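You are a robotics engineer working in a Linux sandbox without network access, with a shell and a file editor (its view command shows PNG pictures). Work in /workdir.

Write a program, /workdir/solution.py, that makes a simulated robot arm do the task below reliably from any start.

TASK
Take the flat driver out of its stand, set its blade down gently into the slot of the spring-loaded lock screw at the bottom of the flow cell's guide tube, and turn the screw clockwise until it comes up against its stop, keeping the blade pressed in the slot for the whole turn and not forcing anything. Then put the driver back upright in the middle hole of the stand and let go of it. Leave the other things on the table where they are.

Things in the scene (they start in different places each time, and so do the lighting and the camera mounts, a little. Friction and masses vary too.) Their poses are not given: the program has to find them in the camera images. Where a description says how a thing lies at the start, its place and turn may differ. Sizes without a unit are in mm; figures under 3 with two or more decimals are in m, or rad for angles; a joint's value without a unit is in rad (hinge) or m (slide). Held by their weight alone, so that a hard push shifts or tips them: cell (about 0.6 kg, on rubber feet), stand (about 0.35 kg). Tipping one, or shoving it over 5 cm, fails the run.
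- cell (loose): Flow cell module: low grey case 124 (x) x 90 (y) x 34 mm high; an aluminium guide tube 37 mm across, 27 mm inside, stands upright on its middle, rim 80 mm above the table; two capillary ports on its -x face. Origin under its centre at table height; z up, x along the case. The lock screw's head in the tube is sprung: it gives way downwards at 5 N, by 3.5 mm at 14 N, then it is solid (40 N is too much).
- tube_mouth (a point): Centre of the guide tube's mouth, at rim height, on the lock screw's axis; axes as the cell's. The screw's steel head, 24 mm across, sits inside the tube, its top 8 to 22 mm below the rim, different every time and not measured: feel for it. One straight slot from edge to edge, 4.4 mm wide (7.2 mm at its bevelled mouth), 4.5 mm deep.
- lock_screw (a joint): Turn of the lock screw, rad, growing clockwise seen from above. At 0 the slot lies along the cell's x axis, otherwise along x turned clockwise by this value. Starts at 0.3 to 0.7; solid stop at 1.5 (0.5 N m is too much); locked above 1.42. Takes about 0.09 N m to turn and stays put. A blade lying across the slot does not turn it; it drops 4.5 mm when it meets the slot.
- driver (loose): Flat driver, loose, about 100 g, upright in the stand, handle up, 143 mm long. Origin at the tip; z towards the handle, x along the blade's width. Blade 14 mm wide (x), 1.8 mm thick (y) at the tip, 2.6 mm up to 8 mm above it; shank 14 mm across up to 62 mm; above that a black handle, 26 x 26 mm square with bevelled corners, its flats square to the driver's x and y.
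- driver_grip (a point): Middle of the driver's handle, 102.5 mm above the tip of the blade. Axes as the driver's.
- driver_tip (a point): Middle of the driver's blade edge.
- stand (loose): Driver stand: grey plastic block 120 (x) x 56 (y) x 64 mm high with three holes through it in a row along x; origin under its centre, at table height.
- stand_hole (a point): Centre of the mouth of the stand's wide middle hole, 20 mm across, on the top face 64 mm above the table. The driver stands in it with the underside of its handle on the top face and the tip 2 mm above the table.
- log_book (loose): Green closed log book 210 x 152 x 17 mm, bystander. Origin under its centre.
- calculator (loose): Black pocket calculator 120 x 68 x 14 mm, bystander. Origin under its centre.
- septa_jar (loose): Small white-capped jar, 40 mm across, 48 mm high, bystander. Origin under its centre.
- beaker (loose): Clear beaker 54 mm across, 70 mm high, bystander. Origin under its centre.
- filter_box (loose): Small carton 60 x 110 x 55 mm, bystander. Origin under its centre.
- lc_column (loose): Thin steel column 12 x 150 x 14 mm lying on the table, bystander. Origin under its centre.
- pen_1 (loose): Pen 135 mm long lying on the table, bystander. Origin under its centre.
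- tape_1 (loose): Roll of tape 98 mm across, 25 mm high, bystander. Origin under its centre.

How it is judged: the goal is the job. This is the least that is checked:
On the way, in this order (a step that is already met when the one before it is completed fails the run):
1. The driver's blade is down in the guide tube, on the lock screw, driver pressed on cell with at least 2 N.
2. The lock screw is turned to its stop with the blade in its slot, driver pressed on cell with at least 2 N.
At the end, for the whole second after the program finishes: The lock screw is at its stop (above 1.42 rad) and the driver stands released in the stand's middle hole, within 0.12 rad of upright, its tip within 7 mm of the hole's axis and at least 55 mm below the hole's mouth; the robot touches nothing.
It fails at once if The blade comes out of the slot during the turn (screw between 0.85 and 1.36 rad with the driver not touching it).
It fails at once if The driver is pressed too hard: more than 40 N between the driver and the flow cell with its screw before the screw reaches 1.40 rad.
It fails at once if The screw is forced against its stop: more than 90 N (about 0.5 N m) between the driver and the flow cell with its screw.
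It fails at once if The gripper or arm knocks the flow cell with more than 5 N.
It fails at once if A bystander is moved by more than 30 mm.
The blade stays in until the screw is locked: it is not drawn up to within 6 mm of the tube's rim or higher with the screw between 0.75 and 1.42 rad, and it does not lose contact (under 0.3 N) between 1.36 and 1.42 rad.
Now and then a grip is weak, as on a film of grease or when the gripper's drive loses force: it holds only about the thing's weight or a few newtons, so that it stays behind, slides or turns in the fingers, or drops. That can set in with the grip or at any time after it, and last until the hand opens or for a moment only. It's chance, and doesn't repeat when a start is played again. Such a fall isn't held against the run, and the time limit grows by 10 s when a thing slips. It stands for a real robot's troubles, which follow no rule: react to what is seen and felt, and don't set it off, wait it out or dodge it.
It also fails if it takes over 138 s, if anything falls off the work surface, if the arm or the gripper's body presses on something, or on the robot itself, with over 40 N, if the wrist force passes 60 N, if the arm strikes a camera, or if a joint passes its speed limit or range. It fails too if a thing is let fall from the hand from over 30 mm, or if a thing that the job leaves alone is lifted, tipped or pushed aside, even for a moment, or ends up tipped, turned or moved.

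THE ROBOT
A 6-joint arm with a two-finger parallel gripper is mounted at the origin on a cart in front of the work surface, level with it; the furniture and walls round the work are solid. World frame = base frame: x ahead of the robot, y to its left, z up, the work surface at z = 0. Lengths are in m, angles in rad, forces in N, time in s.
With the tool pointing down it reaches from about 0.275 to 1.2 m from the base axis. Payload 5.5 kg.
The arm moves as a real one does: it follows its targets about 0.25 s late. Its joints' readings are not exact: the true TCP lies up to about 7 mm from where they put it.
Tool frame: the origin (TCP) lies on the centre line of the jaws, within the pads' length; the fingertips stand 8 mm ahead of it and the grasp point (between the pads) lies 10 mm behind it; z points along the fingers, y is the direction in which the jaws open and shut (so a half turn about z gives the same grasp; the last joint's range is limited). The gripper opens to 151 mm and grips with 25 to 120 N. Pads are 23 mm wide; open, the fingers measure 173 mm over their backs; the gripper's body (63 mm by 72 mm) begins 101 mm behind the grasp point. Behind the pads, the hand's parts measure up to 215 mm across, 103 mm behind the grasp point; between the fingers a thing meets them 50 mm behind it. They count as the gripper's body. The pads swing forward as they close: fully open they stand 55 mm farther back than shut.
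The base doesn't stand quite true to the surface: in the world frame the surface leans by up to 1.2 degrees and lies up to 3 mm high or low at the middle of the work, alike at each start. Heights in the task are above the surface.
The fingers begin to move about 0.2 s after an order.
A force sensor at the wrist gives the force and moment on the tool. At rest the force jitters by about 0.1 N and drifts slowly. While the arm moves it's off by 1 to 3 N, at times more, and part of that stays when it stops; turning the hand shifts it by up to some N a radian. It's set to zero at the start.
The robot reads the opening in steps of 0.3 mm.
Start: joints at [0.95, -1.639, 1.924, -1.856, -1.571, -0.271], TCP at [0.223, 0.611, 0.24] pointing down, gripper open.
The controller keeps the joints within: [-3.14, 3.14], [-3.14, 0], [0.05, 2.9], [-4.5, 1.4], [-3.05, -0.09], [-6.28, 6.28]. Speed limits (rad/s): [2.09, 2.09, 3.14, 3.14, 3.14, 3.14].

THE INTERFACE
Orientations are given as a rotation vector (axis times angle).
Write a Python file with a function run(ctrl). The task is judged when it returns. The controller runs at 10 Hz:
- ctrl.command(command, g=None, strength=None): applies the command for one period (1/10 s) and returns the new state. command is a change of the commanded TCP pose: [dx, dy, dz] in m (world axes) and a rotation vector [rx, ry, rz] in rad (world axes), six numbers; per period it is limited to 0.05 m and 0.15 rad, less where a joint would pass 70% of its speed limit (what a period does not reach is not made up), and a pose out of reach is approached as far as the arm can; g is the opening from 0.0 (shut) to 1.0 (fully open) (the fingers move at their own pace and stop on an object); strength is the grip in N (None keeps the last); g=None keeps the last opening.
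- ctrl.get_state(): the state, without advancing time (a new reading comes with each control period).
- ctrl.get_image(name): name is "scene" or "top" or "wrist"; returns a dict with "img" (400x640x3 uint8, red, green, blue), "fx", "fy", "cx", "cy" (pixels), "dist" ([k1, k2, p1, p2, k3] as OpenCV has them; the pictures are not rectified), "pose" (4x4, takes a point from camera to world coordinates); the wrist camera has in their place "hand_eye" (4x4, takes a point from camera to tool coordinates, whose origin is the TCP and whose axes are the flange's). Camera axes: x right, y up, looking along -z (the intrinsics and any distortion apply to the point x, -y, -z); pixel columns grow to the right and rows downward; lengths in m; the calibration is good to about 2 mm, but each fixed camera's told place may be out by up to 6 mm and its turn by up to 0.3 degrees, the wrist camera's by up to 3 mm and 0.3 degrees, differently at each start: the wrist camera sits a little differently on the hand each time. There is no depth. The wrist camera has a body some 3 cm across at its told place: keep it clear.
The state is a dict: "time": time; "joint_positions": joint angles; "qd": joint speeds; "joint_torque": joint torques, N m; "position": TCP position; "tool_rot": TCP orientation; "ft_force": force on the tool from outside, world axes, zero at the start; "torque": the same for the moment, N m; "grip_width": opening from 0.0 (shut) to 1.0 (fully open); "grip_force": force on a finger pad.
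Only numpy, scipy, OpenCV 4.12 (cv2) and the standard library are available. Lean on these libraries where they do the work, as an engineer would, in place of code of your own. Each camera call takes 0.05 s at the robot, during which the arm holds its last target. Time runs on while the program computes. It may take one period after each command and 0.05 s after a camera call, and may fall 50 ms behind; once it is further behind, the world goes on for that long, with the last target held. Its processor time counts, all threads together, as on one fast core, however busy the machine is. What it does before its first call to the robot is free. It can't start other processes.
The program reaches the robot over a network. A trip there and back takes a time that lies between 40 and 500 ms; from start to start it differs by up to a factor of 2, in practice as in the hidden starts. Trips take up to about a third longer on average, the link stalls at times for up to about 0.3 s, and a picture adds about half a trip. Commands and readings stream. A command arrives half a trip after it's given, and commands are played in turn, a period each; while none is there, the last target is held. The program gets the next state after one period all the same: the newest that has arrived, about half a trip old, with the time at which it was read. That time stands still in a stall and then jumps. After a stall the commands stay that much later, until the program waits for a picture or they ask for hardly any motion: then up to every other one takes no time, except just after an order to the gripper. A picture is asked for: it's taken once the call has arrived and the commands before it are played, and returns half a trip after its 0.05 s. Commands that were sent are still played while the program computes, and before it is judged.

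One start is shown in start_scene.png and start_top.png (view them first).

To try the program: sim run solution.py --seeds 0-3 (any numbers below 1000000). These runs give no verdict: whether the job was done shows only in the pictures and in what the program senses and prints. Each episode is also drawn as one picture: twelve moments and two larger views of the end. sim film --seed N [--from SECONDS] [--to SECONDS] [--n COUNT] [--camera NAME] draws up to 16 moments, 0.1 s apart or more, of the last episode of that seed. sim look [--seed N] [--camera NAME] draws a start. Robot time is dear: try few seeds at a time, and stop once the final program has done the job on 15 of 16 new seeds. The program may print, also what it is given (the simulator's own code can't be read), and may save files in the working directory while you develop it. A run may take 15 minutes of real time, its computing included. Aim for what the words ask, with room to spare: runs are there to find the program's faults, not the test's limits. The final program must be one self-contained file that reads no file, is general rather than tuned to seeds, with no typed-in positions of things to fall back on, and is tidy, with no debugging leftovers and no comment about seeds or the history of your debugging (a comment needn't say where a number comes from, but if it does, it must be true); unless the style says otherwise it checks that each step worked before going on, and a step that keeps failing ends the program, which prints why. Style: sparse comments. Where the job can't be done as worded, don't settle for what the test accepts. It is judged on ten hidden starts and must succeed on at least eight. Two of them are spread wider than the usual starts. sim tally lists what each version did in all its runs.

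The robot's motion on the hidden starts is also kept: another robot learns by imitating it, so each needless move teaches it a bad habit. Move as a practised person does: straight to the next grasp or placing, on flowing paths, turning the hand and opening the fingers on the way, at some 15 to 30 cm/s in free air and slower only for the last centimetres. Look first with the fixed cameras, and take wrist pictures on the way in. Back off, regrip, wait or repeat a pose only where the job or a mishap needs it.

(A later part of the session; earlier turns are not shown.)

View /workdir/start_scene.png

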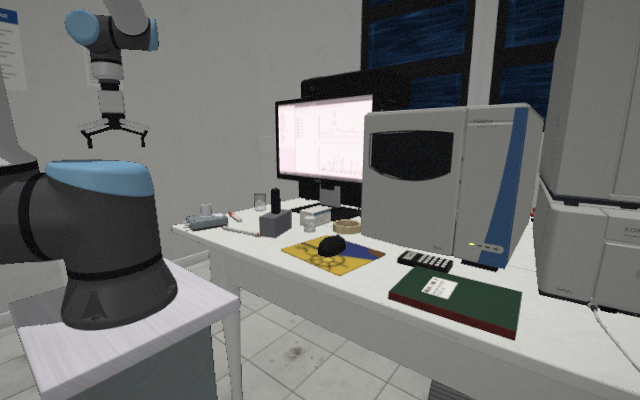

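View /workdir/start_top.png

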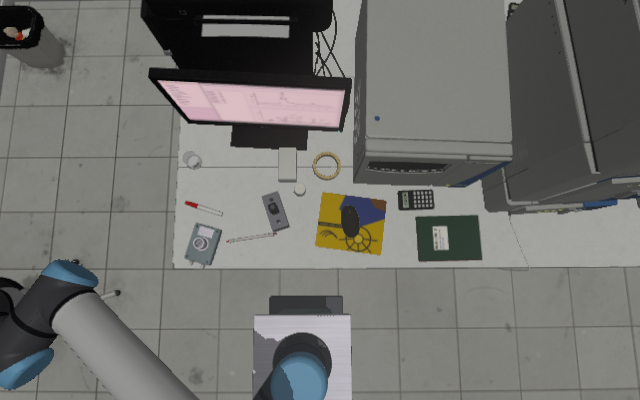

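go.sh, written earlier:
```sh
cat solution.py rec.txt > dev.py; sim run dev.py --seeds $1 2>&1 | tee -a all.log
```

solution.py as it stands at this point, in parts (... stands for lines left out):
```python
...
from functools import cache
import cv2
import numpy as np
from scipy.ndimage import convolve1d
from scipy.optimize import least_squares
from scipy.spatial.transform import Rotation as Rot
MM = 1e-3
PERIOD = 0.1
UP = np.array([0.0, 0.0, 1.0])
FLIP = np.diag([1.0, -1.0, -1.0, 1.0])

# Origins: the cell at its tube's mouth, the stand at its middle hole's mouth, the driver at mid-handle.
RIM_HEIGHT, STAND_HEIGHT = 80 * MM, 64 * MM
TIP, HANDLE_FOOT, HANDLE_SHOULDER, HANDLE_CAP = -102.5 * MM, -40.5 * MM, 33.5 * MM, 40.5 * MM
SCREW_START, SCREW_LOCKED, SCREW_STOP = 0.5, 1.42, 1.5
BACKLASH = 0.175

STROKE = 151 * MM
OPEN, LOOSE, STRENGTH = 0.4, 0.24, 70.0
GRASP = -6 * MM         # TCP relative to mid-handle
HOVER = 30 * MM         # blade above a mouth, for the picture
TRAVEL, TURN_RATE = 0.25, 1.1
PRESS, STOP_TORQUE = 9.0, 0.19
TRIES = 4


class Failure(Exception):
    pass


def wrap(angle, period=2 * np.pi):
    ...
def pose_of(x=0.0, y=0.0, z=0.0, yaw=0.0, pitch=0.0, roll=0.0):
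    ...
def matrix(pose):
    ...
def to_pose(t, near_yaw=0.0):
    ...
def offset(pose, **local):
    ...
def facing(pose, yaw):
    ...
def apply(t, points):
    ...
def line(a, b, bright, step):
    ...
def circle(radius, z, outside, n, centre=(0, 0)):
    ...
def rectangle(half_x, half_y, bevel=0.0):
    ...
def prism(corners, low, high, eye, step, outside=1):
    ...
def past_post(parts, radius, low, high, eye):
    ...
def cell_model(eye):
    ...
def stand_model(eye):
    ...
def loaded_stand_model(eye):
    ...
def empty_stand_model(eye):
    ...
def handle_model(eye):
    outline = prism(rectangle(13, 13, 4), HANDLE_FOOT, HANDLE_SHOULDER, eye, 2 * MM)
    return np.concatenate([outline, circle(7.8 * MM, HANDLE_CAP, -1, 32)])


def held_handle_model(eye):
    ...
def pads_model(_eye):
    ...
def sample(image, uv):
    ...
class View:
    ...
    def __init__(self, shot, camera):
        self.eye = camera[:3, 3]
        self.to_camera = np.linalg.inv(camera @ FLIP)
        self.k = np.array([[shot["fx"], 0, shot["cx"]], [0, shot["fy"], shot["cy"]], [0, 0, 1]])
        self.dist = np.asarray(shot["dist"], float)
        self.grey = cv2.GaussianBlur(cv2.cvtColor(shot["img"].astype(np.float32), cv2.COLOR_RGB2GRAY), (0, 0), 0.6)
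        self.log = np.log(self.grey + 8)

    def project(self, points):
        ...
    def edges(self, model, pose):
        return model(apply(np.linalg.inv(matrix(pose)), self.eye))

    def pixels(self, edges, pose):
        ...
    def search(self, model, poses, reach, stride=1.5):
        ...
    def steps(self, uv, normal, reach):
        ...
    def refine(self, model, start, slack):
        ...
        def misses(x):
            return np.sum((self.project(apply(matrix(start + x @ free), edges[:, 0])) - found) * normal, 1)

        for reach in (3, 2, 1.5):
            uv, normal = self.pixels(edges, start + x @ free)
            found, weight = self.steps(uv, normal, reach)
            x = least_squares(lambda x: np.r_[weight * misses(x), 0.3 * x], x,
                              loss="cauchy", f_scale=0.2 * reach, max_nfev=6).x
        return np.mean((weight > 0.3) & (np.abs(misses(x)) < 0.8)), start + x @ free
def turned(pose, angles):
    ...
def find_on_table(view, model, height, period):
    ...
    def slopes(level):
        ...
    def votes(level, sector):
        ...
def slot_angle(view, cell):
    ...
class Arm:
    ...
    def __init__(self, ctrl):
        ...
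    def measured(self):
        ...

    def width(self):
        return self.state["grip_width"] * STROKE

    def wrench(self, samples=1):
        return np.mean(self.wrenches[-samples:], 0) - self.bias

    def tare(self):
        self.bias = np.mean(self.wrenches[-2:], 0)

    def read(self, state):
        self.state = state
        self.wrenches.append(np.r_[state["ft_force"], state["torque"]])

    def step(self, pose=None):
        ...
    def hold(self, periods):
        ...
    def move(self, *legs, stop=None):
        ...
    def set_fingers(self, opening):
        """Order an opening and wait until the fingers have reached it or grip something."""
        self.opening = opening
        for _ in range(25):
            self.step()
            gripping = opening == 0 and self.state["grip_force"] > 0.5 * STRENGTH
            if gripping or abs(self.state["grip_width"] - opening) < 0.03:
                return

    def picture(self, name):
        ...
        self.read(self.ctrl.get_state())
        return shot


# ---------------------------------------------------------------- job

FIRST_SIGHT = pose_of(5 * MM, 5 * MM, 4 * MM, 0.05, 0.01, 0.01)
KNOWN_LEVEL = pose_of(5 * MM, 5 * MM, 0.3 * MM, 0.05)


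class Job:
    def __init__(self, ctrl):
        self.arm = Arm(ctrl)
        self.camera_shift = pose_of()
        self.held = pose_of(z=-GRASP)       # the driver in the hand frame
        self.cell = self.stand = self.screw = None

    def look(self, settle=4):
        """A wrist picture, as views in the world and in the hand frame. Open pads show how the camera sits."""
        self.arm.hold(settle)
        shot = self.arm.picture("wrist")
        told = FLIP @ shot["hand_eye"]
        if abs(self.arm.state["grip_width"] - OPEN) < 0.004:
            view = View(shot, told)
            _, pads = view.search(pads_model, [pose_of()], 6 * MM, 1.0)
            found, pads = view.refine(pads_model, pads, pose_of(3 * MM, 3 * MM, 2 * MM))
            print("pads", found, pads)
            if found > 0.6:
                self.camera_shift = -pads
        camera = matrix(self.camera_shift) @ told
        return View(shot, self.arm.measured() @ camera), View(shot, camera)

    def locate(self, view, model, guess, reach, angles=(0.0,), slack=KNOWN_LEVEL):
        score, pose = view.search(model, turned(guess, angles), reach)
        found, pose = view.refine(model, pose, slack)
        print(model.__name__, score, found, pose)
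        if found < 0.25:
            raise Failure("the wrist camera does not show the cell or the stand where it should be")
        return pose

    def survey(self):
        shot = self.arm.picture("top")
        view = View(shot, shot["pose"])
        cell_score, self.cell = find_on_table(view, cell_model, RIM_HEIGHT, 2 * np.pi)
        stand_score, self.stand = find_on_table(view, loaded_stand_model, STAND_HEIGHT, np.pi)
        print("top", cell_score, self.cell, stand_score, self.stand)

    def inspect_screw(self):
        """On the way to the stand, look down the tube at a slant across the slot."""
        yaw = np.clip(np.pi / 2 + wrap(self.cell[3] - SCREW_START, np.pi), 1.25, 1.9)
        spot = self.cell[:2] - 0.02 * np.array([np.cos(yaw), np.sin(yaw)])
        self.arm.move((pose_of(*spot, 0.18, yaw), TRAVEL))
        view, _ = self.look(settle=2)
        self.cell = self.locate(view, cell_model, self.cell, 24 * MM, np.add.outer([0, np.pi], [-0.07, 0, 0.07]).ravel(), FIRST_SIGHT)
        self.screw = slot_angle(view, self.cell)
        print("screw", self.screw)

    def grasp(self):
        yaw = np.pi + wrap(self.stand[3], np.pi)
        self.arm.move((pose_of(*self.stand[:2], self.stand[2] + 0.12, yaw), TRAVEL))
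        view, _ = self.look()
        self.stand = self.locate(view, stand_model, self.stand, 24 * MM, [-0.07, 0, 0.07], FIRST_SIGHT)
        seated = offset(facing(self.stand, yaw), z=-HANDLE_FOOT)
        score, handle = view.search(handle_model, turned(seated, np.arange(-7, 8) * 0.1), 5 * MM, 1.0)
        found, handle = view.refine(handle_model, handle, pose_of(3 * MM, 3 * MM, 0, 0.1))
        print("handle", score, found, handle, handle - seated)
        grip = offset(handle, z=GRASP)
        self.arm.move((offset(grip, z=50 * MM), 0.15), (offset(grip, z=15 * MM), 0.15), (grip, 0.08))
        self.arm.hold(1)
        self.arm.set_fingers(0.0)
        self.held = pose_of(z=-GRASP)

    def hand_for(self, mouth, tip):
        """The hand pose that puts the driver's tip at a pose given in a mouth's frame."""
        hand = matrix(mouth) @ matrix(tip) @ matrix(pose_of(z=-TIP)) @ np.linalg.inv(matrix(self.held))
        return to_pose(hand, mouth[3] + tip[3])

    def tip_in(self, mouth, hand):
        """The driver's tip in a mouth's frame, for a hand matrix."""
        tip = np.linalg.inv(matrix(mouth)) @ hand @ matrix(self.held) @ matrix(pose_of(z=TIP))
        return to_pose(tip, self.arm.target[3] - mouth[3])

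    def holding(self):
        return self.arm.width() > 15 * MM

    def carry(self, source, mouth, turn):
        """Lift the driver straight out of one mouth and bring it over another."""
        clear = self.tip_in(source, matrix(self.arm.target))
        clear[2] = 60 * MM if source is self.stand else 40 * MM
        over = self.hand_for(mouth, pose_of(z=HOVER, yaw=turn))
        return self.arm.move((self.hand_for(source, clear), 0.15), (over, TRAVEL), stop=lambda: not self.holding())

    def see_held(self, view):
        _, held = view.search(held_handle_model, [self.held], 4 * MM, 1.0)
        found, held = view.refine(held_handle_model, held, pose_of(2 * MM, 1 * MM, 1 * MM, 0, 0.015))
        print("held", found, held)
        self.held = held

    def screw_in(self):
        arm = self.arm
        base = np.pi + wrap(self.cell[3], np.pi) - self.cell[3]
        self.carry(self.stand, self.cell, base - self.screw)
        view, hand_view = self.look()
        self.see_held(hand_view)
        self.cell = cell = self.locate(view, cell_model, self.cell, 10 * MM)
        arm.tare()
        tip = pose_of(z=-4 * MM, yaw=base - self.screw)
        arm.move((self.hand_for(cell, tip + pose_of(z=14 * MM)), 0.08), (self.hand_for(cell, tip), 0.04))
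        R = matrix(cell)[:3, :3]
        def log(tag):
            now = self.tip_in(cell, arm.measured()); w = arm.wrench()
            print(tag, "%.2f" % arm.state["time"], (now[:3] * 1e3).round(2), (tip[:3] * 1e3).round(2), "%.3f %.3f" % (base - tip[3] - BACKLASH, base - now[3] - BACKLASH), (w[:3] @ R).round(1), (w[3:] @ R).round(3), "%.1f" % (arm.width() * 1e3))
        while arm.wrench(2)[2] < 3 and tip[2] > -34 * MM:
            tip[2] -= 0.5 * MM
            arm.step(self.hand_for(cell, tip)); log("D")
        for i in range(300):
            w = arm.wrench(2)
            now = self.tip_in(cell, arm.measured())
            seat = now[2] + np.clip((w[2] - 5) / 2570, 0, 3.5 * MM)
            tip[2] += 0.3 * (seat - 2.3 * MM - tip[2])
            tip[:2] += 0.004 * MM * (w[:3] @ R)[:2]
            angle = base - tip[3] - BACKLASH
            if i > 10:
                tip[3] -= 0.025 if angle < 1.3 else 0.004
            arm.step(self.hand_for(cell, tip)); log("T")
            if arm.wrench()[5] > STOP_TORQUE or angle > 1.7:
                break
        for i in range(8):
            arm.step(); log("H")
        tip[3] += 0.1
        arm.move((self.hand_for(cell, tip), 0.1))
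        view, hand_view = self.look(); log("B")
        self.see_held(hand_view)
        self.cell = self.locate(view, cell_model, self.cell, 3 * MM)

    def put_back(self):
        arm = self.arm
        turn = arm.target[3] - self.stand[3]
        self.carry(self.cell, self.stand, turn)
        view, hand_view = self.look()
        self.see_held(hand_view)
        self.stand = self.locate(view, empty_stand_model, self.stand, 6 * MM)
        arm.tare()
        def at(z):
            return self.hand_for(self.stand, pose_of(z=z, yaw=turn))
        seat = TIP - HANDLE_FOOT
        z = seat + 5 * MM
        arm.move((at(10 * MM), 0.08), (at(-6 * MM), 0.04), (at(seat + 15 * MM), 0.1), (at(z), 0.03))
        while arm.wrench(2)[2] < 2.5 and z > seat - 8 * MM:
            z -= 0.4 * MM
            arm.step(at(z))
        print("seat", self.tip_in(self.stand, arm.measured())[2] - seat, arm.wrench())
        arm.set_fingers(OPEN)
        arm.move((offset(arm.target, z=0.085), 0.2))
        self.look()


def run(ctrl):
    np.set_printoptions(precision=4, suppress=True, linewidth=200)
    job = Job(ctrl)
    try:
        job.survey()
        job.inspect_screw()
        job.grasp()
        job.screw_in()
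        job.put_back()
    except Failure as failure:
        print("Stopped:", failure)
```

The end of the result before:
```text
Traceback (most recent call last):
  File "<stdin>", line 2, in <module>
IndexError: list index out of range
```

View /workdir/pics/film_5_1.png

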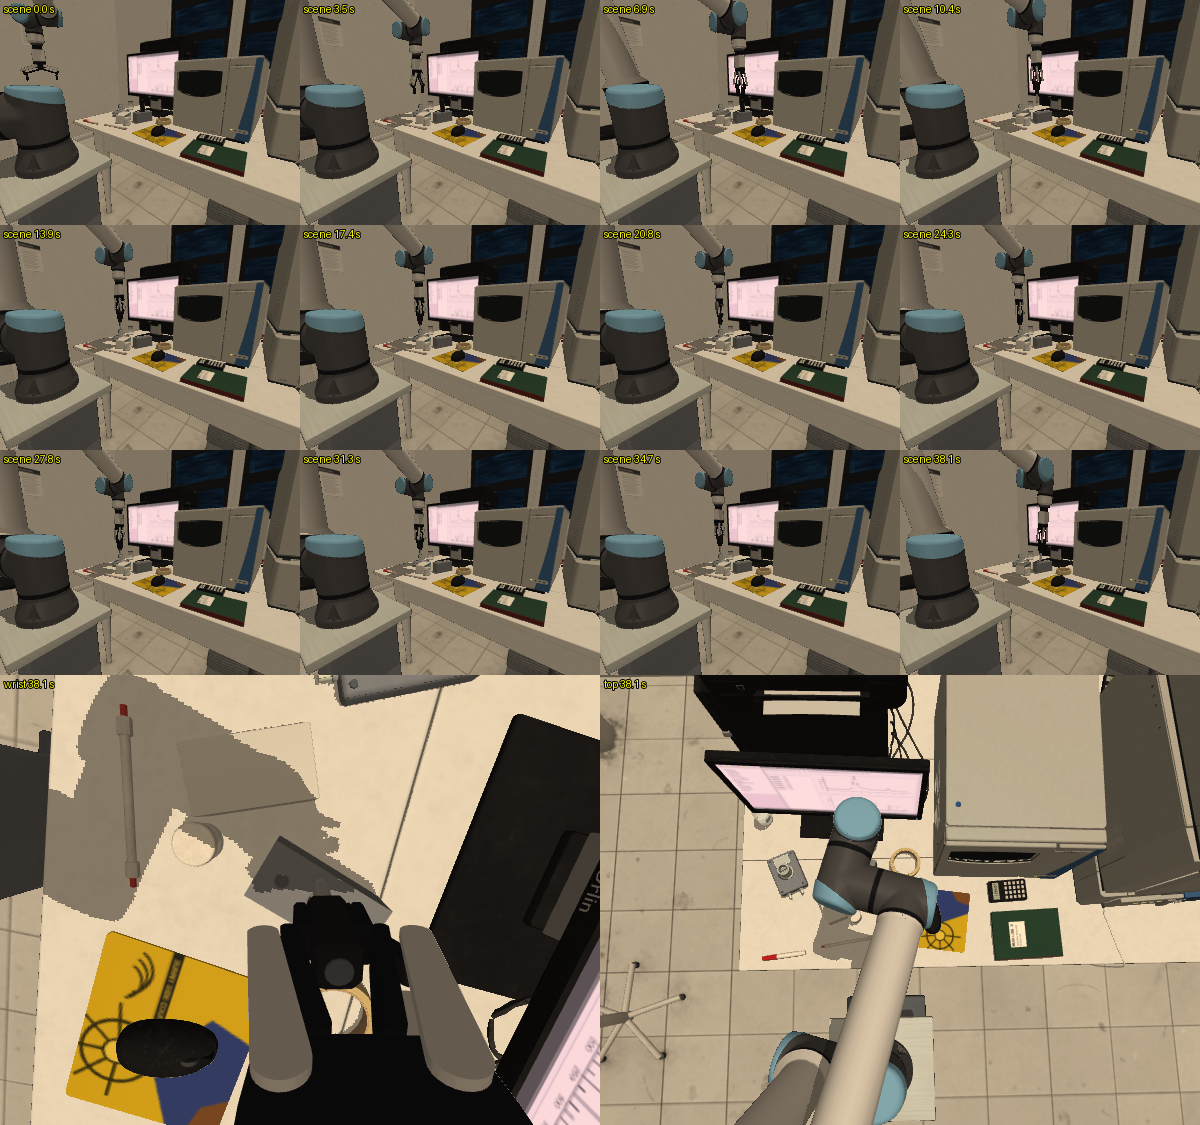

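```bash
cd /workdir; python3 - <<'E'
s=open('solution.py').read()
def rep(a,b):
    global s
    assert a in s,a
    s=s.replace(a,b)
rep('''        self.log = np.log(self.grey + 8)
''','''        self.log = np.log(self.grey + 8)
        self.blind = np.zeros(self.grey.shape, np.uint8)
''')
rep('''        return model(apply(np.linalg.inv(matrix(pose)), self.eye))
''','''        edges = model(apply(np.linalg.inv(matrix(pose)), self.eye))
        if self.blind.any():
            edges = edges[sample(self.blind, self.project(apply(matrix(pose), edges[None, :, 0])))[0] == 0]
        return edges

    def hide(self, placing, half_x, half_y, low, high):
        """Ignore what lies behind a box."""
        box = np.array([[*corner, z] for corner in rectangle(half_x, half_y) for z in (low, high)])
        cv2.fillConvexPoly(self.blind, cv2.convexHull(self.project(apply(placing, box)).astype(np.int32)), 255)
''')
rep('''            x = least_squares(lambda x: np.r_[weight * misses(x), 0.3 * x], x,
                              loss="cauchy", f_scale=0.2 * reach, max_nfev=6).x
''','''            soft = 0.3 * reach
            x = least_squares(lambda x: np.r_[weight * soft * np.arctan(misses(x) / soft), x], x, max_nfev=5).x
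''')
rep("circle(7.8","circle(7.6")
rep("BACKLASH = 0.175","PLAY = 0.255            # hand's lead over the screw under load: the slot's backlash and some give")
rep("PRESS, STOP_TORQUE = 9.0, 0.19\n","")
rep('''    def tare(self):
        self.bias = np.mean(self.wrenches[-2:], 0)''','''    def tare(self, samples=1):
        self.bias = np.mean(self.wrenches[-samples:], 0)''')
rep("KNOWN_LEVEL = pose_of(5 * MM, 5 * MM, 0.3 * MM, 0.05)","KNOWN_LEVEL = pose_of(5 * MM, 5 * MM, 0, 0.05)")
a=s.index("class Job:")
s=s[:a]+'''class Job:
    def __init__(self, ctrl):
        self.arm = Arm(ctrl)
        self.camera_shift = pose_of()
        self.held = None        # the driver in the hand frame
        self.cell = self.stand = self.screw = None
        self.regrips = 0

    # ---- seeing

    def look(self, settle=4):
        """A wrist picture as a view in the world. It also shows how the camera, or a held driver, sits on the hand."""
        self.arm.hold(settle)
        shot = self.arm.picture("wrist")
        told, hand = FLIP @ shot["hand_eye"], self.arm.measured()
        if abs(self.arm.state["grip_width"] - OPEN) < 0.004:
            self.see_pads(View(shot, told))
        camera = matrix(self.camera_shift) @ told
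        view = View(shot, hand @ camera)
        if self.holding():
            self.see_held(View(shot, camera))
            view.hide(hand, 15, 45, -9 * MM, 60 * MM)
            view.hide(hand @ matrix(self.held), 15, 15, HANDLE_FOOT, HANDLE_CAP)
            view.hide(hand @ matrix(self.held), 8, 7, TIP, HANDLE_FOOT)
        return view

    def see_pads(self, view):
        _, pads = view.search(pads_model, [pose_of()], 6 * MM, 1.0)
        found, pads = view.refine(pads_model, pads, pose_of(5 * MM, 5 * MM, 3 * MM))
        print("pads", found, pads)
        if found > 0.7:
            self.camera_shift = -pads

    def see_held(self, view):
        """Between flat pads the driver can only slide and swing."""
        def slid(swing, slide):
            return offset(pose_of(self.held[0], z=PAD_MIDDLE, pitch=swing), z=slide - PAD_MIDDLE)

        slack = pose_of(1 * MM, 1 * MM, 6 * MM, 0, 0.03)
        score, held = view.search(held_handle_model, [self.held], 1.5 * MM, 1.0)
        if score < 0.5:
            poses = [slid(swing, slide) for swing in np.arange(-6, 7) * 0.05 for slide in np.arange(-42, 23, 3) * MM]
            score, held = view.search(held_handle_model, poses, 2 * MM, 1.0)
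        found, held = view.refine(held_handle_model, held, slack)
        print("held", score, found, held)
        if found < 0.45:
            raise Failure("cannot make out how the driver sits in the fingers")
        self.held = held

    def locate(self, view, model, guess, reach, angles=(0.0,), slack=KNOWN_LEVEL):
        score, pose = view.search(model, turned(guess, angles), reach)
        found, pose = view.refine(model, pose, slack)
        print(model.__name__, score, found, pose)
        if found < 0.3:
            raise Failure("the wrist camera does not show the cell or the stand where it should be")
        return pose

    def handle_in_stand(self, view, yaw):
        """The driver's pose if it stands in the middle hole, with a flat's normal near yaw, else None."""
        seated = offset(facing(self.stand, yaw), z=-HANDLE_FOOT)
        score, handle = view.search(handle_model, turned(seated, np.arange(-7, 8) * 0.1), 5 * MM, 1.0)
        found, handle = view.refine(handle_model, handle, pose_of(5 * MM, 5 * MM, 0, 0.2))
        print("handle", score, found, handle, handle - seated)
        return handle if found > 0.5 else None

    def survey(self):
        shot = self.arm.picture("top")
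        view = View(shot, shot["pose"])
        cell_score, self.cell = find_on_table(view, cell_model, RIM_HEIGHT, 2 * np.pi)
        stand_score, self.stand = find_on_table(view, loaded_stand_model, STAND_HEIGHT, np.pi)
        print("top", cell_score, self.cell, stand_score, self.stand)

    def inspect_screw(self):
        """On the way to the stand, look down the tube at a slant across the slot."""
        yaw = np.clip(np.pi / 2 + wrap(self.cell[3] - SCREW_START, np.pi), 1.25, 1.9)
        spot = self.cell[:2] - 0.02 * np.array([np.cos(yaw), np.sin(yaw)])
        self.arm.move((pose_of(*spot, 0.18, yaw), TRAVEL))
        view = self.look(settle=2)
        either_way = np.add.outer([0, np.pi], [-0.07, 0, 0.07]).ravel()
        self.cell = self.locate(view, cell_model, self.cell, 24 * MM, either_way, FIRST_SIGHT)
        self.screw = slot_angle(view, self.cell)
        print("screw", self.screw)

    # ---- the driver in the hand

    def holding(self):
        return self.held is not None and self.arm.width() > 15 * MM

    def hand_for(self, mouth, tip):
        """The hand pose that puts the driver's tip at a pose given in a mouth's frame."""
        hand = matrix(mouth) @ matrix(tip) @ matrix(pose_of(z=-TIP)) @ np.linalg.inv(matrix(self.held))
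        return to_pose(hand, mouth[3] + tip[3])

    def tip_in(self, mouth, hand=None):
        """The driver's tip in a mouth's frame, for a hand pose or else as measured."""
        hand = self.arm.measured() if hand is None else matrix(hand)
        tip = np.linalg.inv(matrix(mouth)) @ hand @ matrix(self.held) @ matrix(pose_of(z=TIP))
        return to_pose(tip, self.arm.target[3] - mouth[3])

    def close(self):
        """Grip the handle; a grip that does not come up to force is taken anew."""
        for _ in range(TRIES):
            if self.arm.set_fingers(0.0):
                self.held = pose_of(z=-GRASP)
                return self.holding()
            self.arm.set_fingers(LOOSE)
        raise Failure("the gripper does not come up to force")

    def pick(self):
        yaw = np.pi + wrap(self.stand[3], np.pi)
        self.held, self.arm.opening = None, OPEN
        self.arm.move((pose_of(*self.stand[:2], self.stand[2] + 0.12, yaw), TRAVEL))
        view = self.look()
        self.stand = self.locate(view, stand_model, self.stand, 24 * MM, [-0.07, 0, 0.07], FIRST_SIGHT)
        handle = self.handle_in_stand(view, yaw)
        if handle is None:
            raise Failure("the driver is not in its stand")
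        grip = offset(handle, z=GRASP)
        self.arm.move((offset(grip, z=50 * MM), 0.15), (offset(grip, z=15 * MM), 0.15), (grip, 0.08))
        self.arm.hold(1)
        return self.close()

    def regrip(self):
        """Take a fresh grip at mid-handle while the driver stands on the screw, guided by the loosened pads."""
        print("The grip is weak: taking it anew.")
        self.regrips += 1
        if self.regrips > TRIES:
            raise Failure("the driver keeps slipping in the fingers")
        self.look(settle=1)
        grip = offset(to_pose(self.arm.measured() @ matrix(self.held), self.arm.target[3]), z=GRASP)
        self.arm.set_fingers(LOOSE if self.regrips == 1 else OPEN)
        self.arm.move((grip, 0.05))
        self.arm.hold(2)
        if not self.close():
            raise Failure("the driver fell out of the fingers in the tube")
        self.look(settle=0)

    def carry(self, source, rise, mouth, turn):
        """Lift the driver straight out of one mouth and bring it over another. False if it is lost."""
        clear = self.tip_in(source, self.arm.target)
        clear[2] = rise
        over = self.hand_for(mouth, pose_of(z=HOVER, yaw=turn))
        return self.arm.move((self.hand_for(source, clear), 0.15), (over, TRAVEL), stop=lambda: not self.holding())

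    # ---- contact

    def comply(self, mouth, tip):
        """Command the tip for a period, giving way to sideways forces."""
        tip[:2] += YIELD * (self.arm.wrench(2)[:3] @ matrix(mouth)[:3, :3])[:2]
        self.arm.step(self.hand_for(mouth, tip))

    def feel_down(self, mouth, tip, floor, lead, force):
        """Lower the tip until it meets the force (True) or reaches floor. The command is never more than
        lead ahead of the last reading, which bounds the push however late the readings are."""
        for _ in range(150):
            z = self.tip_in(mouth)[2]
            if self.arm.wrench(2)[2] > force:
                return True
            if z < floor:
                break
            tip[2] = np.clip(z - lead, tip[2] - 1 * MM, tip[2])
            self.comply(mouth, tip)
        return False

    def blade_yaw(self, screw):
        """The yaw in the cell's frame that lines the blade up with the slot, camera on the robot's side."""
        return np.pi * np.round(1 - self.cell[3] / np.pi) - screw

    def set_blade_down(self):
        view = self.look()
        if not self.holding():
            return False
        self.arm.tare()
        self.cell = self.locate(view, cell_model, self.cell, 10 * MM)
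        tip = pose_of(z=-3 * MM, yaw=self.blade_yaw(self.screw))
        self.arm.move((self.hand_for(self.cell, tip + pose_of(z=12 * MM)), 0.1), (self.hand_for(self.cell, tip), 0.05))
        if not self.feel_down(self.cell, tip, -6 * MM, 3 * MM, 4.0):
            self.arm.tare(3)
            self.feel_down(self.cell, tip, -32 * MM, 3 * MM, 1.5)
        return self.holding()

    def turn_screw(self):
        """Press and turn until the torque rises at the stop. False if the blade is not in the slot."""
        arm = self.arm
        tip = self.tip_in(self.cell, arm.target)
        touch, rate, torques = self.tip_in(self.cell)[2], 0.0, []
        for _ in range(500):
            now, (push, torque) = self.tip_in(self.cell), arm.wrench(2)[[2, 5]]
            angle = self.blade_yaw(PLAY) - now[3]
            print("T %.2f" % arm.state["time"], (now[:3] * 1e3).round(2), (tip[:3] * 1e3).round(2), "%.3f %.3f" % (self.blade_yaw(PLAY) - tip[3], angle), arm.wrench().round(2), "%.1f %.0f" % (arm.width() * 1e3, arm.state["grip_force"]))

            # The level at which the sprung head would rest, known only while the spring gives.
            seat = now[2] + np.clip((push - 5.0) / SPRING, 0, 3.5 * MM)
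            if push > 7.0:
                touch = seat
            if now[2] < touch - 6 * MM or arm.width() > 28 * MM:
                self.regrip()
                tip = self.tip_in(self.cell, arm.target)
                touch, rate = tip[2], 0.0
                continue

            if push > 4.5 and angle > self.screw + 0.1:
                torques.append(torque)
                if angle > self.screw + 0.3 and max(torques) < 0.05:
                    return False
                if torque > 0.25 or angle > 1.3 and torque > np.median(torques) + 0.05:
                    if angle < SCREW_LOCKED - 0.04:
                        raise Failure("the screw jams short of its stop")
                    return True
            if angle > SCREW_STOP + 0.3:
                break

            tip[2] += 0.4 * (seat - PRESS_DEPTH - tip[2])
            rate = min(rate + 0.15, 0.45) if push > 4.5 else 0.0
            furthest = max(self.blade_yaw(PLAY) - SCREW_LOCKED, -np.inf)
            tip[3] = np.clip(min(furthest, now[3] - 0.05), tip[3] - rate * PERIOD, tip[3])
            self.comply(self.cell, tip)
        raise Failure("the screw's stop was not felt")

    def ease_off(self):
        """Unwind the blade from the slot's flanks, so that it comes out without lifting the cell."""
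        tip = self.tip_in(self.cell, self.arm.target)
        tip[3] = self.tip_in(self.cell)[3] + PLAY
        return self.hand_for(self.cell, tip)

    def lock(self):
        for _ in range(TRIES):
            if self.holding() or self.pick():
                if self.carry(self.stand, 60 * MM, self.cell, self.blade_yaw(self.screw)) and self.set_blade_down():
                    if self.turn_screw():
                        return
                    raise Failure("not in slot")
        raise Failure("could not bring the driver to the screw")

    def put_back(self):
        arm = self.arm
        arm.move((self.ease_off(), 0.1))
        turn = arm.target[3] - self.stand[3]
        if not self.carry(self.cell, 40 * MM, self.stand, turn):
            raise Failure("lost")
        view = self.look()
        arm.tare()
        self.stand = self.locate(view, empty_stand_model, self.stand, 6 * MM)
        seat = TIP - HANDLE_FOOT
        tip = pose_of(z=3 * MM, yaw=turn)
        arm.move((self.hand_for(self.stand, tip + pose_of(z=10 * MM)), 0.1), (self.hand_for(self.stand, tip), 0.05))
        if self.feel_down(self.stand, tip, -2 * MM, 3 * MM, 4.0):
            raise Failure("blocked")
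        tip[2] = seat + 4 * MM
        arm.move((self.hand_for(self.stand, tip + pose_of(z=10 * MM)), 0.1), (self.hand_for(self.stand, tip), 0.05))
        self.feel_down(self.stand, tip, seat - 8 * MM, 1.5 * MM, 2.5)
        print("seat", self.tip_in(self.stand)[2] - seat, arm.wrench())
        arm.target = arm.target
        arm.set_fingers(OPEN)
        self.held = None
        arm.move((offset(arm.target, z=0.085), 0.2))
        self.handle_in_stand(self.look(), arm.target[3])


def run(ctrl):
    np.set_printoptions(precision=4, suppress=True, linewidth=200)
    job = Job(ctrl)
    try:
        job.survey()
        job.inspect_screw()
        job.lock()
        job.put_back()
    except Failure as failure:
        print("Stopped:", failure)
'''
rep("TRIES = 4\n","""PAD_MIDDLE = 10 * MM
SPRING = 9 / (3.5 * MM)
PRESS_DEPTH = 2.3 * MM  # about 9 N, between the spring and the arm's own give
YIELD = 0.012 * MM      # per newton and period
TRIES = 4
""")
rep('''            if gripping or abs(self.state["grip_width"] - opening) < 0.03:
                return
''','''            if gripping or abs(self.state["grip_width"] - opening) < 0.03:
                return True
        return False
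''')
rep("range(25)","range(18)")
open('solution.py','w').write(s)
E
cat > rec.txt <<'E'


_run = run
def run(ctrl):
    import pickle, traceback, time, os
    name='/workdir/d/r_%d_%s.pkl'%(time.time(),os.urandom(2).hex()); print('rec',name); f=open(name,'wb',0)
    class R:
        def get_state(s): return ctrl.get_state()
        def command(s,c,g=None,strength=None):
            st=ctrl.command(c,g,strength); f.write(pickle.dumps(('L',(st,np.array(c),g)))); return st
        def get_image(s,n):
            im=ctrl.get_image(n); f.write(pickle.dumps(('I',(n,im,ctrl.get_state())))); return im
    try: _run(R())
    except Exception: print(traceback.format_exc())
E
cat >> dbg.py <<'E'
def load(name):
    L,I=[],[];f=open(name,'rb')
    try:
        while 1: k,x=pickle.load(f);(L if k=='L' else I).append(x)
    except EOFError: return L,I
E
bash go.sh 1-4 > last.log; grep -v '^    T' last.log; grep -E '^    T|^seed' last.log | awk 'NR%3==0'
```

```text
seed 1: ran (36.16 s, 0.8 s of it while the program computed)
  peaks (forces smoothed over 0.04 s; joint_speed as a share of its limit): {'wrist_N': 17.32, 'joint_speed': 0.44}
  printed:
    rec /workdir/d/r_1799222507_96b0.pkl
    top 0.5718406 [0.6    0.296  0.08   0.4291 0.     0.    ] 0.873323 [0.576  0.056  0.064  2.7925 0.     0.    ]
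    pads 0.875 [-0.0035  0.002   0.0014  0.      0.      0.    ]
    cell_model 0.4576719 0.7830188679245284 [0.6085 0.2838 0.0813 0.4001 0.0019 0.0163]
    screw 0.41999999999999993
    pads 0.8571428571428571 [-0.0035  0.002   0.0013  0.      0.      0.    ]
    stand_model 0.6966472 0.826530612244898 [ 0.5828  0.0484  0.0662  2.8087 -0.0002 -0.0027]
    handle 0.7609516 0.8839285714285714 [ 0.5834  0.0468  0.1067  2.9537  0.0001 -0.0028] [ 0.0006 -0.0015  0.      0.1611  0.0003 -0.    ]
    held 0.54809916 0.609375 [ 0.0002 -0.0001  0.0058  0.      0.0137  0.    ]
    cell_model 0.5578774 0.6122448979591837 [0.6067 0.2874 0.0813 0.3959 0.0019 0.0163]
    held 0.62263596 0.640625 [-0.0002 -0.0002  0.0052  0.      0.0143  0.    ]
    empty_stand_model 0.65715045 0.8350515463917526 [ 0.5831  0.0494  0.0662  2.8132 -0.0002 -0.0027]
    seat -0.0002308830196347325 [-1.7915 -0.0842  5.355   0.0866  0.5934  0.0216]
    pads 0.9464285714285714 [-0.0034  0.002   0.0014  0.      0.      0.    ]
    handle 0.77830505 0.8482142857142857 [ 0.583   0.0489  0.1067  1.967  -0.0022 -0.0017] [-0.0001 -0.0004  0.     -0.007   0.      0.    ]
seed 2: ran (38.56 s, 0.61 s of it while the program computed)
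  peaks (forces smoothed over 0.04 s; joint_speed as a share of its limit): {'wrist_N': 15.89, 'joint_speed': 0.42}
  printed:
    rec /workdir/d/r_1799222508_1f40.pkl
    top 0.6105782 [0.472  0.372  0.08   6.1887 0.     0.    ] 0.87127423 [0.576 0.144 0.064 0.08  0.    0.   ]
    pads 0.8928571428571429 [-0.0045 -0.0007  0.0015  0.      0.      0.    ]
    cell_model 0.6161426 0.7276995305164319 [0.4721 0.3638 0.0835 6.1929 0.007  0.0152]
    screw 0.5199999999999998
    pads 0.9285714285714286 [-0.0045 -0.0007  0.0015  0.      0.      0.    ]
    stand_model 0.6475958 0.8229166666666666 [ 0.5719  0.141   0.0664  0.0794 -0.0037  0.0031]
    handle 0.8578287 0.8125 [ 0.5725  0.1397  0.1069  3.1758  0.0037 -0.0031] [ 0.0007 -0.0012  0.     -0.0458  0.      0.    ]
    held 0.7007451 0.703125 [-0.0005  0.0001  0.0067  0.      0.0144  0.    ]
    cell_model 0.62189025 0.6451612903225806 [0.4689 0.368  0.0835 6.1803 0.007  0.0152]
    held 0.69627225 0.734375 [-0.001  -0.      0.0058  0.      0.0142  0.    ]
    empty_stand_model 0.7990549 0.9478260869565217 [ 0.5735  0.1422  0.0664  0.0743 -0.0037  0.0031]
    seat 0.0005035714548111275 [-1.1661 -0.2957  5.0272 -0.0104  0.4666  0.0109]
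    pads 0.8571428571428571 [-0.0045 -0.0007  0.0013  0.      0.      0.    ]
    handle 0.8759416 0.9642857142857143 [ 0.5745  0.1417  0.1069  1.5002 -0.0036 -0.0033] [ 0.0011 -0.0004  0.     -0.0114  0.      0.    ]
seed 3: ran (35.56 s, 0.75 s of it while the program computed)
  peaks (forces smoothed over 0.04 s; joint_speed as a share of its limit): {'wrist_N': 16.42, 'joint_speed': 0.45}
  printed:
    rec /workdir/d/r_1799222507_9858.pkl
    top 0.64418656 [0.446  0.216  0.08   5.9341 0.     0.    ] 0.85367715 [0.466 0.07  0.064 0.    0.    0.   ]
    pads 0.9821428571428571 [-0.0021 -0.      0.0021  0.      0.      0.    ]
    cell_model 0.6220357 0.7320574162679426 [0.4504 0.2174 0.0827 5.9435 0.0047 0.0168]
    screw 0.4599999999999999
    pads 0.8928571428571429 [-0.002   0.      0.0025  0.      0.      0.    ]
    stand_model 0.6807417 0.8829787234042553 [ 0.4676  0.0746  0.0638  0.0167 -0.0035  0.004 ]
    handle 0.811356 0.8303571428571429 [ 0.4685  0.0739  0.1043  3.1033  0.0034 -0.0041] [ 0.001  -0.0006  0.     -0.0383  0.      0.    ]
    held 0.6224317 0.71875 [-0.0002 -0.0002  0.0071  0.      0.0169  0.    ]
    cell_model 0.6114024 0.7755102040816326 [0.4484 0.2201 0.0827 5.9371 0.0047 0.0168]
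    held 0.644439 0.71875 [-0.0003 -0.0002  0.0069  0.      0.0163  0.    ]
    empty_stand_model 0.5350276 0.6517857142857143 [ 0.4688  0.0753  0.0638  0.0149 -0.0035  0.004 ]
    seat 0.0015488536193050406 [-1.3785  0.2835  5.6937  0.134   0.612   0.0093]
    pads 0.9285714285714286 [-0.002  -0.      0.0022  0.      0.      0.    ]
    handle 0.8397722 0.9821428571428571 [ 0.4694  0.0743  0.1043  1.2284 -0.0049 -0.002 ] [ 0.0008 -0.0009  0.     -0.0287  0.      0.    ]
seed 4: ran (39.78 s, 0.62 s of it while the program computed)
  peaks (forces smoothed over 0.04 s; joint_speed as a share of its limit): {'wrist_N': 19.33, 'joint_speed': 0.42}
  printed:
    rec /workdir/d/r_1799222507_8db0.pkl
    top 0.5382091 [0.544  0.206  0.08   5.9341 0.     0.    ] 0.8693851 [0.484  0.0761 0.064  0.     0.     0.    ]
    pads 0.9107142857142857 [-0.0017 -0.     -0.0011  0.      0.      0.    ]
    cell_model 0.57965857 0.6875 [0.5542 0.2014 0.0824 5.9052 0.0019 0.0113]
    screw 0.5599999999999998
    pads 0.875 [-0.0016  0.     -0.001   0.      0.      0.    ]
    stand_model 0.715986 0.9278350515463918 [ 0.493   0.0749  0.065   0.0337 -0.0015  0.004 ]
    handle 0.74435204 0.875 [ 0.4933  0.0739  0.1055  3.3246  0.0022 -0.0037] [ 0.0003 -0.0009  0.      0.183   0.0008  0.0004]
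    held 0.56710386 0.6875 [-0.0007 -0.0005  0.0052  0.      0.0123  0.    ]
    cell_model 0.6194333 0.7284768211920529 [0.5517 0.2042 0.0824 5.8954 0.0019 0.0113]
    held 0.62990904 0.71875 [-0.0013 -0.0005  0.0043  0.      0.0092  0.    ]
    empty_stand_model 0.7171273 0.9074074074074074 [ 0.4928  0.0745  0.065   0.0293 -0.0015  0.004 ]
    seat -0.0009970602066304915 [-1.5753  0.3302  7.4281  0.1997  0.8445  0.0219]
    pads 0.8392857142857143 [-0.0018 -0.0001 -0.0015  0.      0.      0.    ]
    handle 0.7694728 0.9464285714285714 [ 0.4936  0.074   0.1055  1.179  -0.0043  0.0001] [ 0.0009 -0.0003  0.     -0.0253  0.      0.    ]
seed 1 drawn, picture: /workdir/pics/film_9_1.png
seed 2 drawn, picture: /workdir/pics/film_9_2.png
seed 3 drawn, picture: /workdir/pics/film_9_3.png
seed 4 drawn, picture: /workdir/pics/film_9_4.png
4 run
    T 16.02 [  0.04  -0.63 -13.75] [ -0.11  -0.24 -15.92] 0.165 0.165 [-1.07 -5.55  5.   -2.45  0.35  0.07] 24.0 70
    T 16.30 [  0.16  -0.74 -14.7 ] [ -0.22  -0.4  -16.2 ] 0.210 0.165 [-1.38 -5.26  7.17 -2.41  0.5   0.07] 24.0 71
    T 16.60 [  0.22  -0.85 -15.31] [ -0.35  -0.56 -16.28] 0.345 0.167 [-1.55 -4.97  8.39 -2.14  0.61  0.08] 24.0 71
    T 16.93 [  0.14  -1.05 -15.54] [ -0.46  -0.69 -16.34] 0.480 0.235 [-0.76 -5.2   9.25 -2.27  0.66  0.11] 24.0 71
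    T 17.23 [ -0.06  -1.33 -15.67] [ -0.58  -0.85 -16.31] 0.615 0.363 [-1.34 -6.16  8.9  -2.81  0.83  0.16] 24.0 71
    T 17.52 [ -0.22  -1.44 -15.75] [ -0.72  -1.04 -16.54] 0.750 0.489 [-1.43 -5.99  9.26 -2.7   1.07  0.19] 24.0 71
    T 17.75 [ -0.37  -1.46 -15.79] [ -0.87  -1.2  -16.38] 0.885 0.594 [-2.55 -5.1   9.9  -2.5   1.24  0.19] 24.0 71
    T 18.12 [ -0.55  -1.57 -15.93] [ -1.01  -1.33 -16.27] 1.020 0.759 [-2.16 -5.27 10.25 -2.13  1.51  0.18] 24.0 71
    T 18.43 [ -0.74  -1.63 -15.86] [ -1.18  -1.46 -16.18] 1.155 0.901 [-3.15 -4.42  9.98 -1.8   1.66  0.18] 24.0 71
    T 18.74 [ -0.93  -1.66 -15.8 ] [ -1.35  -1.55 -16.16] 1.290 1.040 [-3.66 -4.33  9.87 -1.48  1.8   0.17] 24.0 71
    T 18.98 [ -1.05  -1.68 -15.74] [ -1.52  -1.63 -16.25] 1.420 1.149 [-3.85 -3.07  9.7  -1.21  1.88  0.18] 24.0 71
    T 19.27 [ -1.22  -1.7  -15.71] [ -1.69  -1.69 -16.29] 1.420 1.280 [-2.69 -2.84  9.38 -0.91  1.95  0.17] 24.0 71
    T 19.62 [ -1.4   -1.71 -15.78] [ -1.83  -1.73 -16.3 ] 1.432 1.400 [-4.   -2.23  9.74 -0.58  1.95  0.16] 24.0 71
    T 19.94 [ -1.48  -1.74 -15.75] [ -2.    -1.75 -16.3 ] 1.464 1.418 [-3.6  -2.02  9.44 -0.42  1.79  0.15] 24.0 71
    T 20.23 [ -1.57  -1.77 -15.76] [ -2.14  -1.76 -16.36] 1.477 1.440 [-3.25 -1.15  9.77 -0.3   1.67  0.15] 24.0 71
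    T 20.52 [ -1.69  -1.78 -15.75] [ -2.27  -1.76 -16.37] 1.505 1.463 [-2.66 -1.2   9.32 -0.17  1.51  0.15] 24.0 71
    T 20.82 [ -1.74  -1.8  -15.73] [ -2.38  -1.76 -16.34] 1.525 1.482 [-2.68 -1.61  9.65 -0.06  1.4   0.14] 24.0 71
    T 21.12 [ -1.84  -1.77 -15.74] [ -2.49  -1.77 -16.3 ] 1.550 1.505 [-2.34 -1.13  9.51  0.02  1.31  0.17] 24.0 71
    T 21.42 [ -1.9   -1.78 -15.67] [ -2.58  -1.77 -16.34] 1.570 1.526 [-1.99 -0.72  9.66  0.09  1.18  0.19] 24.0 71
    T 21.73 [ -1.95  -1.78 -15.61] [ -2.66  -1.75 -16.23] 1.591 1.549 [-1.94 -0.93  9.87  0.15  1.06  0.21] 24.0 71
    T 21.99 [ -2.02  -1.76 -15.62] [ -2.73  -1.74 -16.12] 1.612 1.568 [-2.01 -0.67  9.34  0.19  0.98  0.23] 24.0 71
    T 16.23 [-0.14 -0.16 -9.54] [ -0.05   0.03 -11.76] 0.265 0.265 [-1.02 -2.29  3.31 -0.96  0.68  0.04] 24.0 70
    T 16.53 [ -0.39  -0.42 -11.11] [ -0.09  -0.06 -12.34] 0.265 0.265 [-2.07 -3.91  1.86 -1.73  1.17  0.07] 24.0 70
    T 16.75 [ -0.44  -0.51 -11.89] [ -0.15  -0.21 -13.45] 0.265 0.265 [-2.55 -4.37  2.13 -1.96  1.34  0.09] 24.0 70
    T 17.08 [ -0.47  -0.58 -12.26] [ -0.23  -0.37 -14.16] 0.265 0.265 [-2.61 -4.26  2.14 -2.03  1.39  0.09] 24.0 70
    T 17.44 [ -0.31  -0.64 -13.1 ] [ -0.31  -0.55 -14.76] 0.265 0.265 [-3.35 -5.11  5.42 -2.25  1.7   0.1 ] 24.0 71
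    T 17.73 [ -0.27  -0.73 -13.78] [ -0.41  -0.73 -15.19] 0.355 0.265 [-3.34 -4.98  7.12 -2.13  1.75  0.09] 24.0 71
    T 17.94 [ -0.25  -0.75 -14.24] [ -0.52  -0.91 -15.26] 0.490 0.266 [-3.29 -4.68  8.24 -1.96  1.73  0.09] 24.0 71
    T 18.30 [ -0.33  -0.99 -14.82] [ -0.62  -1.08 -15.29] 0.625 0.331 [-3.85 -4.49 10.27 -2.16  2.1   0.13] 24.0 71
    T 18.54 [ -0.53  -1.19 -15.02] [ -0.75  -1.26 -15.27] 0.760 0.418 [-4.67 -4.82  9.45 -2.36  2.49  0.17] 24.0 71
    T 18.94 [ -0.6   -1.17 -14.99] [ -0.9   -1.44 -15.41] 0.895 0.593 [-4.14 -2.73  9.97 -1.39  2.28  0.16] 24.0 71
    T 19.23 [ -0.63  -1.16 -14.88] [ -1.03  -1.55 -15.38] 1.030 0.703 [-3.81 -2.6  10.02 -0.82  2.08  0.15] 24.0 71
    T 19.43 [ -0.67  -1.15 -14.92] [ -1.16  -1.65 -15.25] 1.165 0.785 [-3.51 -1.51  8.91 -0.43  1.9   0.13] 24.0 71
    T 19.84 [ -0.68  -1.15 -14.82] [ -1.28  -1.7  -15.39] 1.300 0.971 [-2.69 -0.55  9.74  0.34  1.39  0.12] 24.0 71
    T 20.13 [ -0.68  -1.08 -14.64] [ -1.36  -1.69 -15.32] 1.420 1.102 [-1.58  0.83  9.11  0.74  0.98  0.11] 24.0 71
    T 20.31 [ -0.67  -1.09 -14.62] [ -1.42  -1.65 -15.32] 1.420 1.181 [-0.83  1.14  9.44  0.97  0.77  0.09] 24.0 71
    T 20.71 [ -0.63  -1.   -14.51] [ -1.45  -1.6  -15.37] 1.420 1.357 [0.71 2.65 8.64 1.3  0.23 0.09] 24.0 71
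    T 21.03 [ -0.62  -0.93 -14.41] [ -1.46  -1.51 -15.33] 1.455 1.413 [ 0.5   2.69  8.78  1.32 -0.01  0.08] 24.0 71
    T 21.30 [ -0.64  -0.89 -14.45] [ -1.46  -1.41 -15.29] 1.468 1.419 [ 0.33  2.64  8.67  1.29 -0.06  0.08] 24.0 71
    T 21.64 [ -0.63  -0.8  -14.42] [ -1.45  -1.32 -15.32] 1.480 1.448 [ 0.47  1.96  8.76  1.24 -0.13  0.08] 24.0 71
    T 21.91 [ -0.67  -0.76 -14.42] [ -1.44  -1.24 -15.22] 1.512 1.464 [ 0.71  1.34  8.91  1.13 -0.08  0.09] 24.0 71
    T 22.23 [ -0.67  -0.67 -14.43] [ -1.42  -1.19 -15.19] 1.522 1.481 [ 0.61  1.25  8.83  1.04 -0.02  0.12] 24.0 71
    T 22.43 [ -0.68  -0.63 -14.41] [ -1.4   -1.14 -15.19] 1.549 1.499 [0.36 0.94 8.76 0.99 0.02 0.14] 24.0 71
    T 22.84 [ -0.66  -0.57 -14.35] [ -1.4   -1.1  -15.23] 1.565 1.522 [0.05 1.06 8.61 0.95 0.09 0.16] 24.0 71
    T 17.18 [  0.25  -0.03 -17.18] [  0.03  -0.07 -19.28] 0.205 0.205 [-1.58 -0.66  6.21 -0.36  0.84  0.02] 24.0 71
    T 17.44 [  0.36  -0.   -18.11] [ -0.02  -0.11 -19.22] 0.295 0.205 [-2.44 -0.98  8.55 -0.46  1.1   0.03] 24.0 71
    T 17.76 [  0.46   0.   -18.69] [ -0.09  -0.17 -19.23] 0.430 0.215 [-1.87 -1.2   9.9  -0.51  1.23  0.04] 24.0 71
    T 18.09 [  0.34  -0.12 -18.75] [ -0.16  -0.23 -19.18] 0.565 0.313 [-3.69 -2.02 10.16 -0.87  1.6   0.09] 24.0 71
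    T 18.34 [  0.11  -0.32 -18.88] [ -0.23  -0.35 -19.1 ] 0.700 0.421 [-3.77 -2.28 10.84 -1.19  2.21  0.15] 24.0 71
    T 18.69 [  0.02  -0.3  -18.82] [ -0.33  -0.47 -19.11] 0.835 0.578 [-4.59 -1.27  9.55 -0.7   2.02  0.16] 24.0 71
    T 18.98 [ -0.01  -0.31 -18.7 ] [ -0.46  -0.56 -19.2 ] 0.970 0.705 [-3.39 -0.92 10.24 -0.3   1.8   0.15] 24.0 71
    T 19.23 [ -0.04  -0.3  -18.67] [ -0.56  -0.63 -19.17] 1.105 0.821 [-3.31 -1.06  9.88  0.03  1.56  0.14] 24.0 71
    T 19.56 [ -0.11  -0.27 -18.64] [ -0.65  -0.67 -19.13] 1.240 0.967 [-1.35  0.63  9.54  0.39  1.22  0.12] 24.0 71
    T 19.89 [ -0.13  -0.27 -18.56] [ -0.72  -0.67 -19.03] 1.375 1.118 [-1.35  1.02  9.95  0.64  0.9   0.12] 24.0 71
    T 20.18 [ -0.14  -0.24 -18.51] [ -0.78  -0.65 -18.97] 1.420 1.249 [-0.94  0.48  8.81  0.81  0.62  0.11] 24.0 71
    T 20.49 [ -0.17  -0.17 -18.35] [ -0.83  -0.62 -19.19] 1.420 1.378 [-0.58  1.4   9.21  0.93  0.34  0.1 ] 24.0 71
    T 20.79 [ -0.18  -0.15 -18.37] [ -0.87  -0.58 -19.13] 1.459 1.415 [-0.14  1.2   8.71  0.91  0.2   0.09] 24.0 71
    T 21.04 [ -0.16  -0.1  -18.41] [ -0.89  -0.53 -19.15] 1.469 1.423 [-0.15  1.64  8.86  0.89  0.17  0.1 ] 24.0 71
    T 21.36 [ -0.18  -0.05 -18.41] [ -0.91  -0.47 -19.13] 1.497 1.454 [-0.02  1.47  9.2   0.85  0.09  0.09] 24.0 71
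    T 21.63 [ -0.19  -0.02 -18.43] [ -0.92  -0.41 -19.04] 1.516 1.468 [0.08 1.1  9.22 0.82 0.07 0.1 ] 24.0 71
    T 21.98 [ -0.25   0.04 -18.41] [ -0.93  -0.37 -19.01] 1.536 1.495 [0.   1.3  9.21 0.79 0.16 0.13] 24.0 71
    T 22.29 [ -0.27   0.07 -18.35] [ -0.94  -0.32 -19.12] 1.558 1.514 [-0.09  1.21  9.34  0.77  0.18  0.15] 24.0 71
    T 22.59 [ -0.27   0.1  -18.32] [ -0.96  -0.27 -19.04] 1.578 1.537 [-0.14  0.95  9.36  0.73  0.23  0.18] 24.0 71
    T 19.33 [  0.18  -0.02 -20.1 ] [  0.05  -0.05 -22.16] 0.305 0.305 [-2.05 -1.22  6.21 -0.36  1.06  0.02] 24.0 71
    T 19.62 [  0.3    0.02 -21.  ] [ -0.01  -0.11 -22.15] 0.395 0.305 [-2.49 -0.82  8.4  -0.41  1.34  0.03] 24.0 71
    T 19.92 [  0.39   0.01 -21.52] [ -0.1   -0.17 -22.16] 0.530 0.313 [-3.15 -1.02  9.71 -0.43  1.51  0.05] 24.0 71
    T 20.12 [  0.31  -0.05 -21.64] [ -0.19  -0.25 -22.1 ] 0.665 0.358 [-3.37 -1.14  9.32 -0.59  1.67  0.07] 24.0 71
    T 20.50 [  0.11  -0.24 -21.75] [ -0.28  -0.33 -22.11] 0.800 0.483 [-4.96 -2.15 10.45 -0.85  2.26  0.12] 24.0 71
    T 20.82 [  0.03  -0.22 -21.69] [ -0.41  -0.46 -22.01] 0.935 0.622 [-4.44 -1.77 10.36 -0.53  2.02  0.13] 24.0 71
    T 21.13 [ -0.    -0.23 -21.64] [ -0.54  -0.57 -22.07] 1.070 0.760 [-4.39 -0.18 10.1  -0.2   1.77  0.13] 24.0 71
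    T 21.42 [ -0.06  -0.22 -21.52] [ -0.67  -0.63 -22.04] 1.205 0.888 [-2.72  0.33  9.39  0.07  1.42  0.12] 24.0 71
    T 21.74 [ -0.11  -0.22 -21.45] [ -0.78  -0.65 -22.01] 1.340 1.034 [-2.81  0.94  8.78  0.32  1.04  0.12] 24.0 71
    T 22.01 [ -0.13  -0.22 -21.4 ] [ -0.88  -0.66 -22.05] 1.420 1.154 [-1.12  1.65  9.57  0.45  0.75  0.11] 24.0 71
    T 22.33 [ -0.16  -0.21 -21.34] [ -0.94  -0.63 -22.07] 1.420 1.300 [-0.42  1.14  8.23  0.55  0.42  0.11] 24.0 71
    T 22.60 [ -0.19  -0.18 -21.28] [ -0.98  -0.58 -22.24] 1.420 1.393 [-0.32  1.03  8.59  0.53  0.16  0.09] 24.0 71
    T 22.91 [ -0.18  -0.16 -21.27] [ -1.01  -0.54 -22.14] 1.464 1.417 [0.04 0.89 8.67 0.48 0.05 0.08] 24.0 71
    T 23.24 [ -0.2  -0.1 -21.4] [ -1.03  -0.51 -22.19] 1.469 1.424 [-0.23  0.92  9.37  0.43  0.05  0.09] 24.0 71
    T 23.51 [ -0.24  -0.08 -21.37] [ -1.05  -0.48 -22.12] 1.493 1.453 [-0.05  0.61  8.96  0.37 -0.03  0.09] 24.0 71
    T 23.83 [ -0.22  -0.04 -21.33] [ -1.06  -0.46 -22.13] 1.516 1.471 [ 0.09  0.37  9.21  0.3  -0.07  0.09] 24.0 71
    T 24.07 [ -0.24  -0.02 -21.32] [ -1.07  -0.44 -22.11] 1.533 1.489 [-0.11  0.64  9.09  0.3  -0.06  0.1 ] 24.0 71
    T 24.43 [ -0.25  -0.   -21.3 ] [ -1.09  -0.42 -22.09] 1.558 1.515 [-0.01  0.62  8.67  0.3  -0.03  0.13] 24.0 71
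    T 24.72 [ -0.29   0.01 -21.3 ] [ -1.11  -0.4  -22.16] 1.576 1.532 [ 0.03  0.95  9.14  0.32 -0.01  0.15] 24.0 71
seed 1 drawn, picture: /workdir/pics/film_9_1.png
seed 4 drawn, picture: /workdir/pics/film_9_4.png
```

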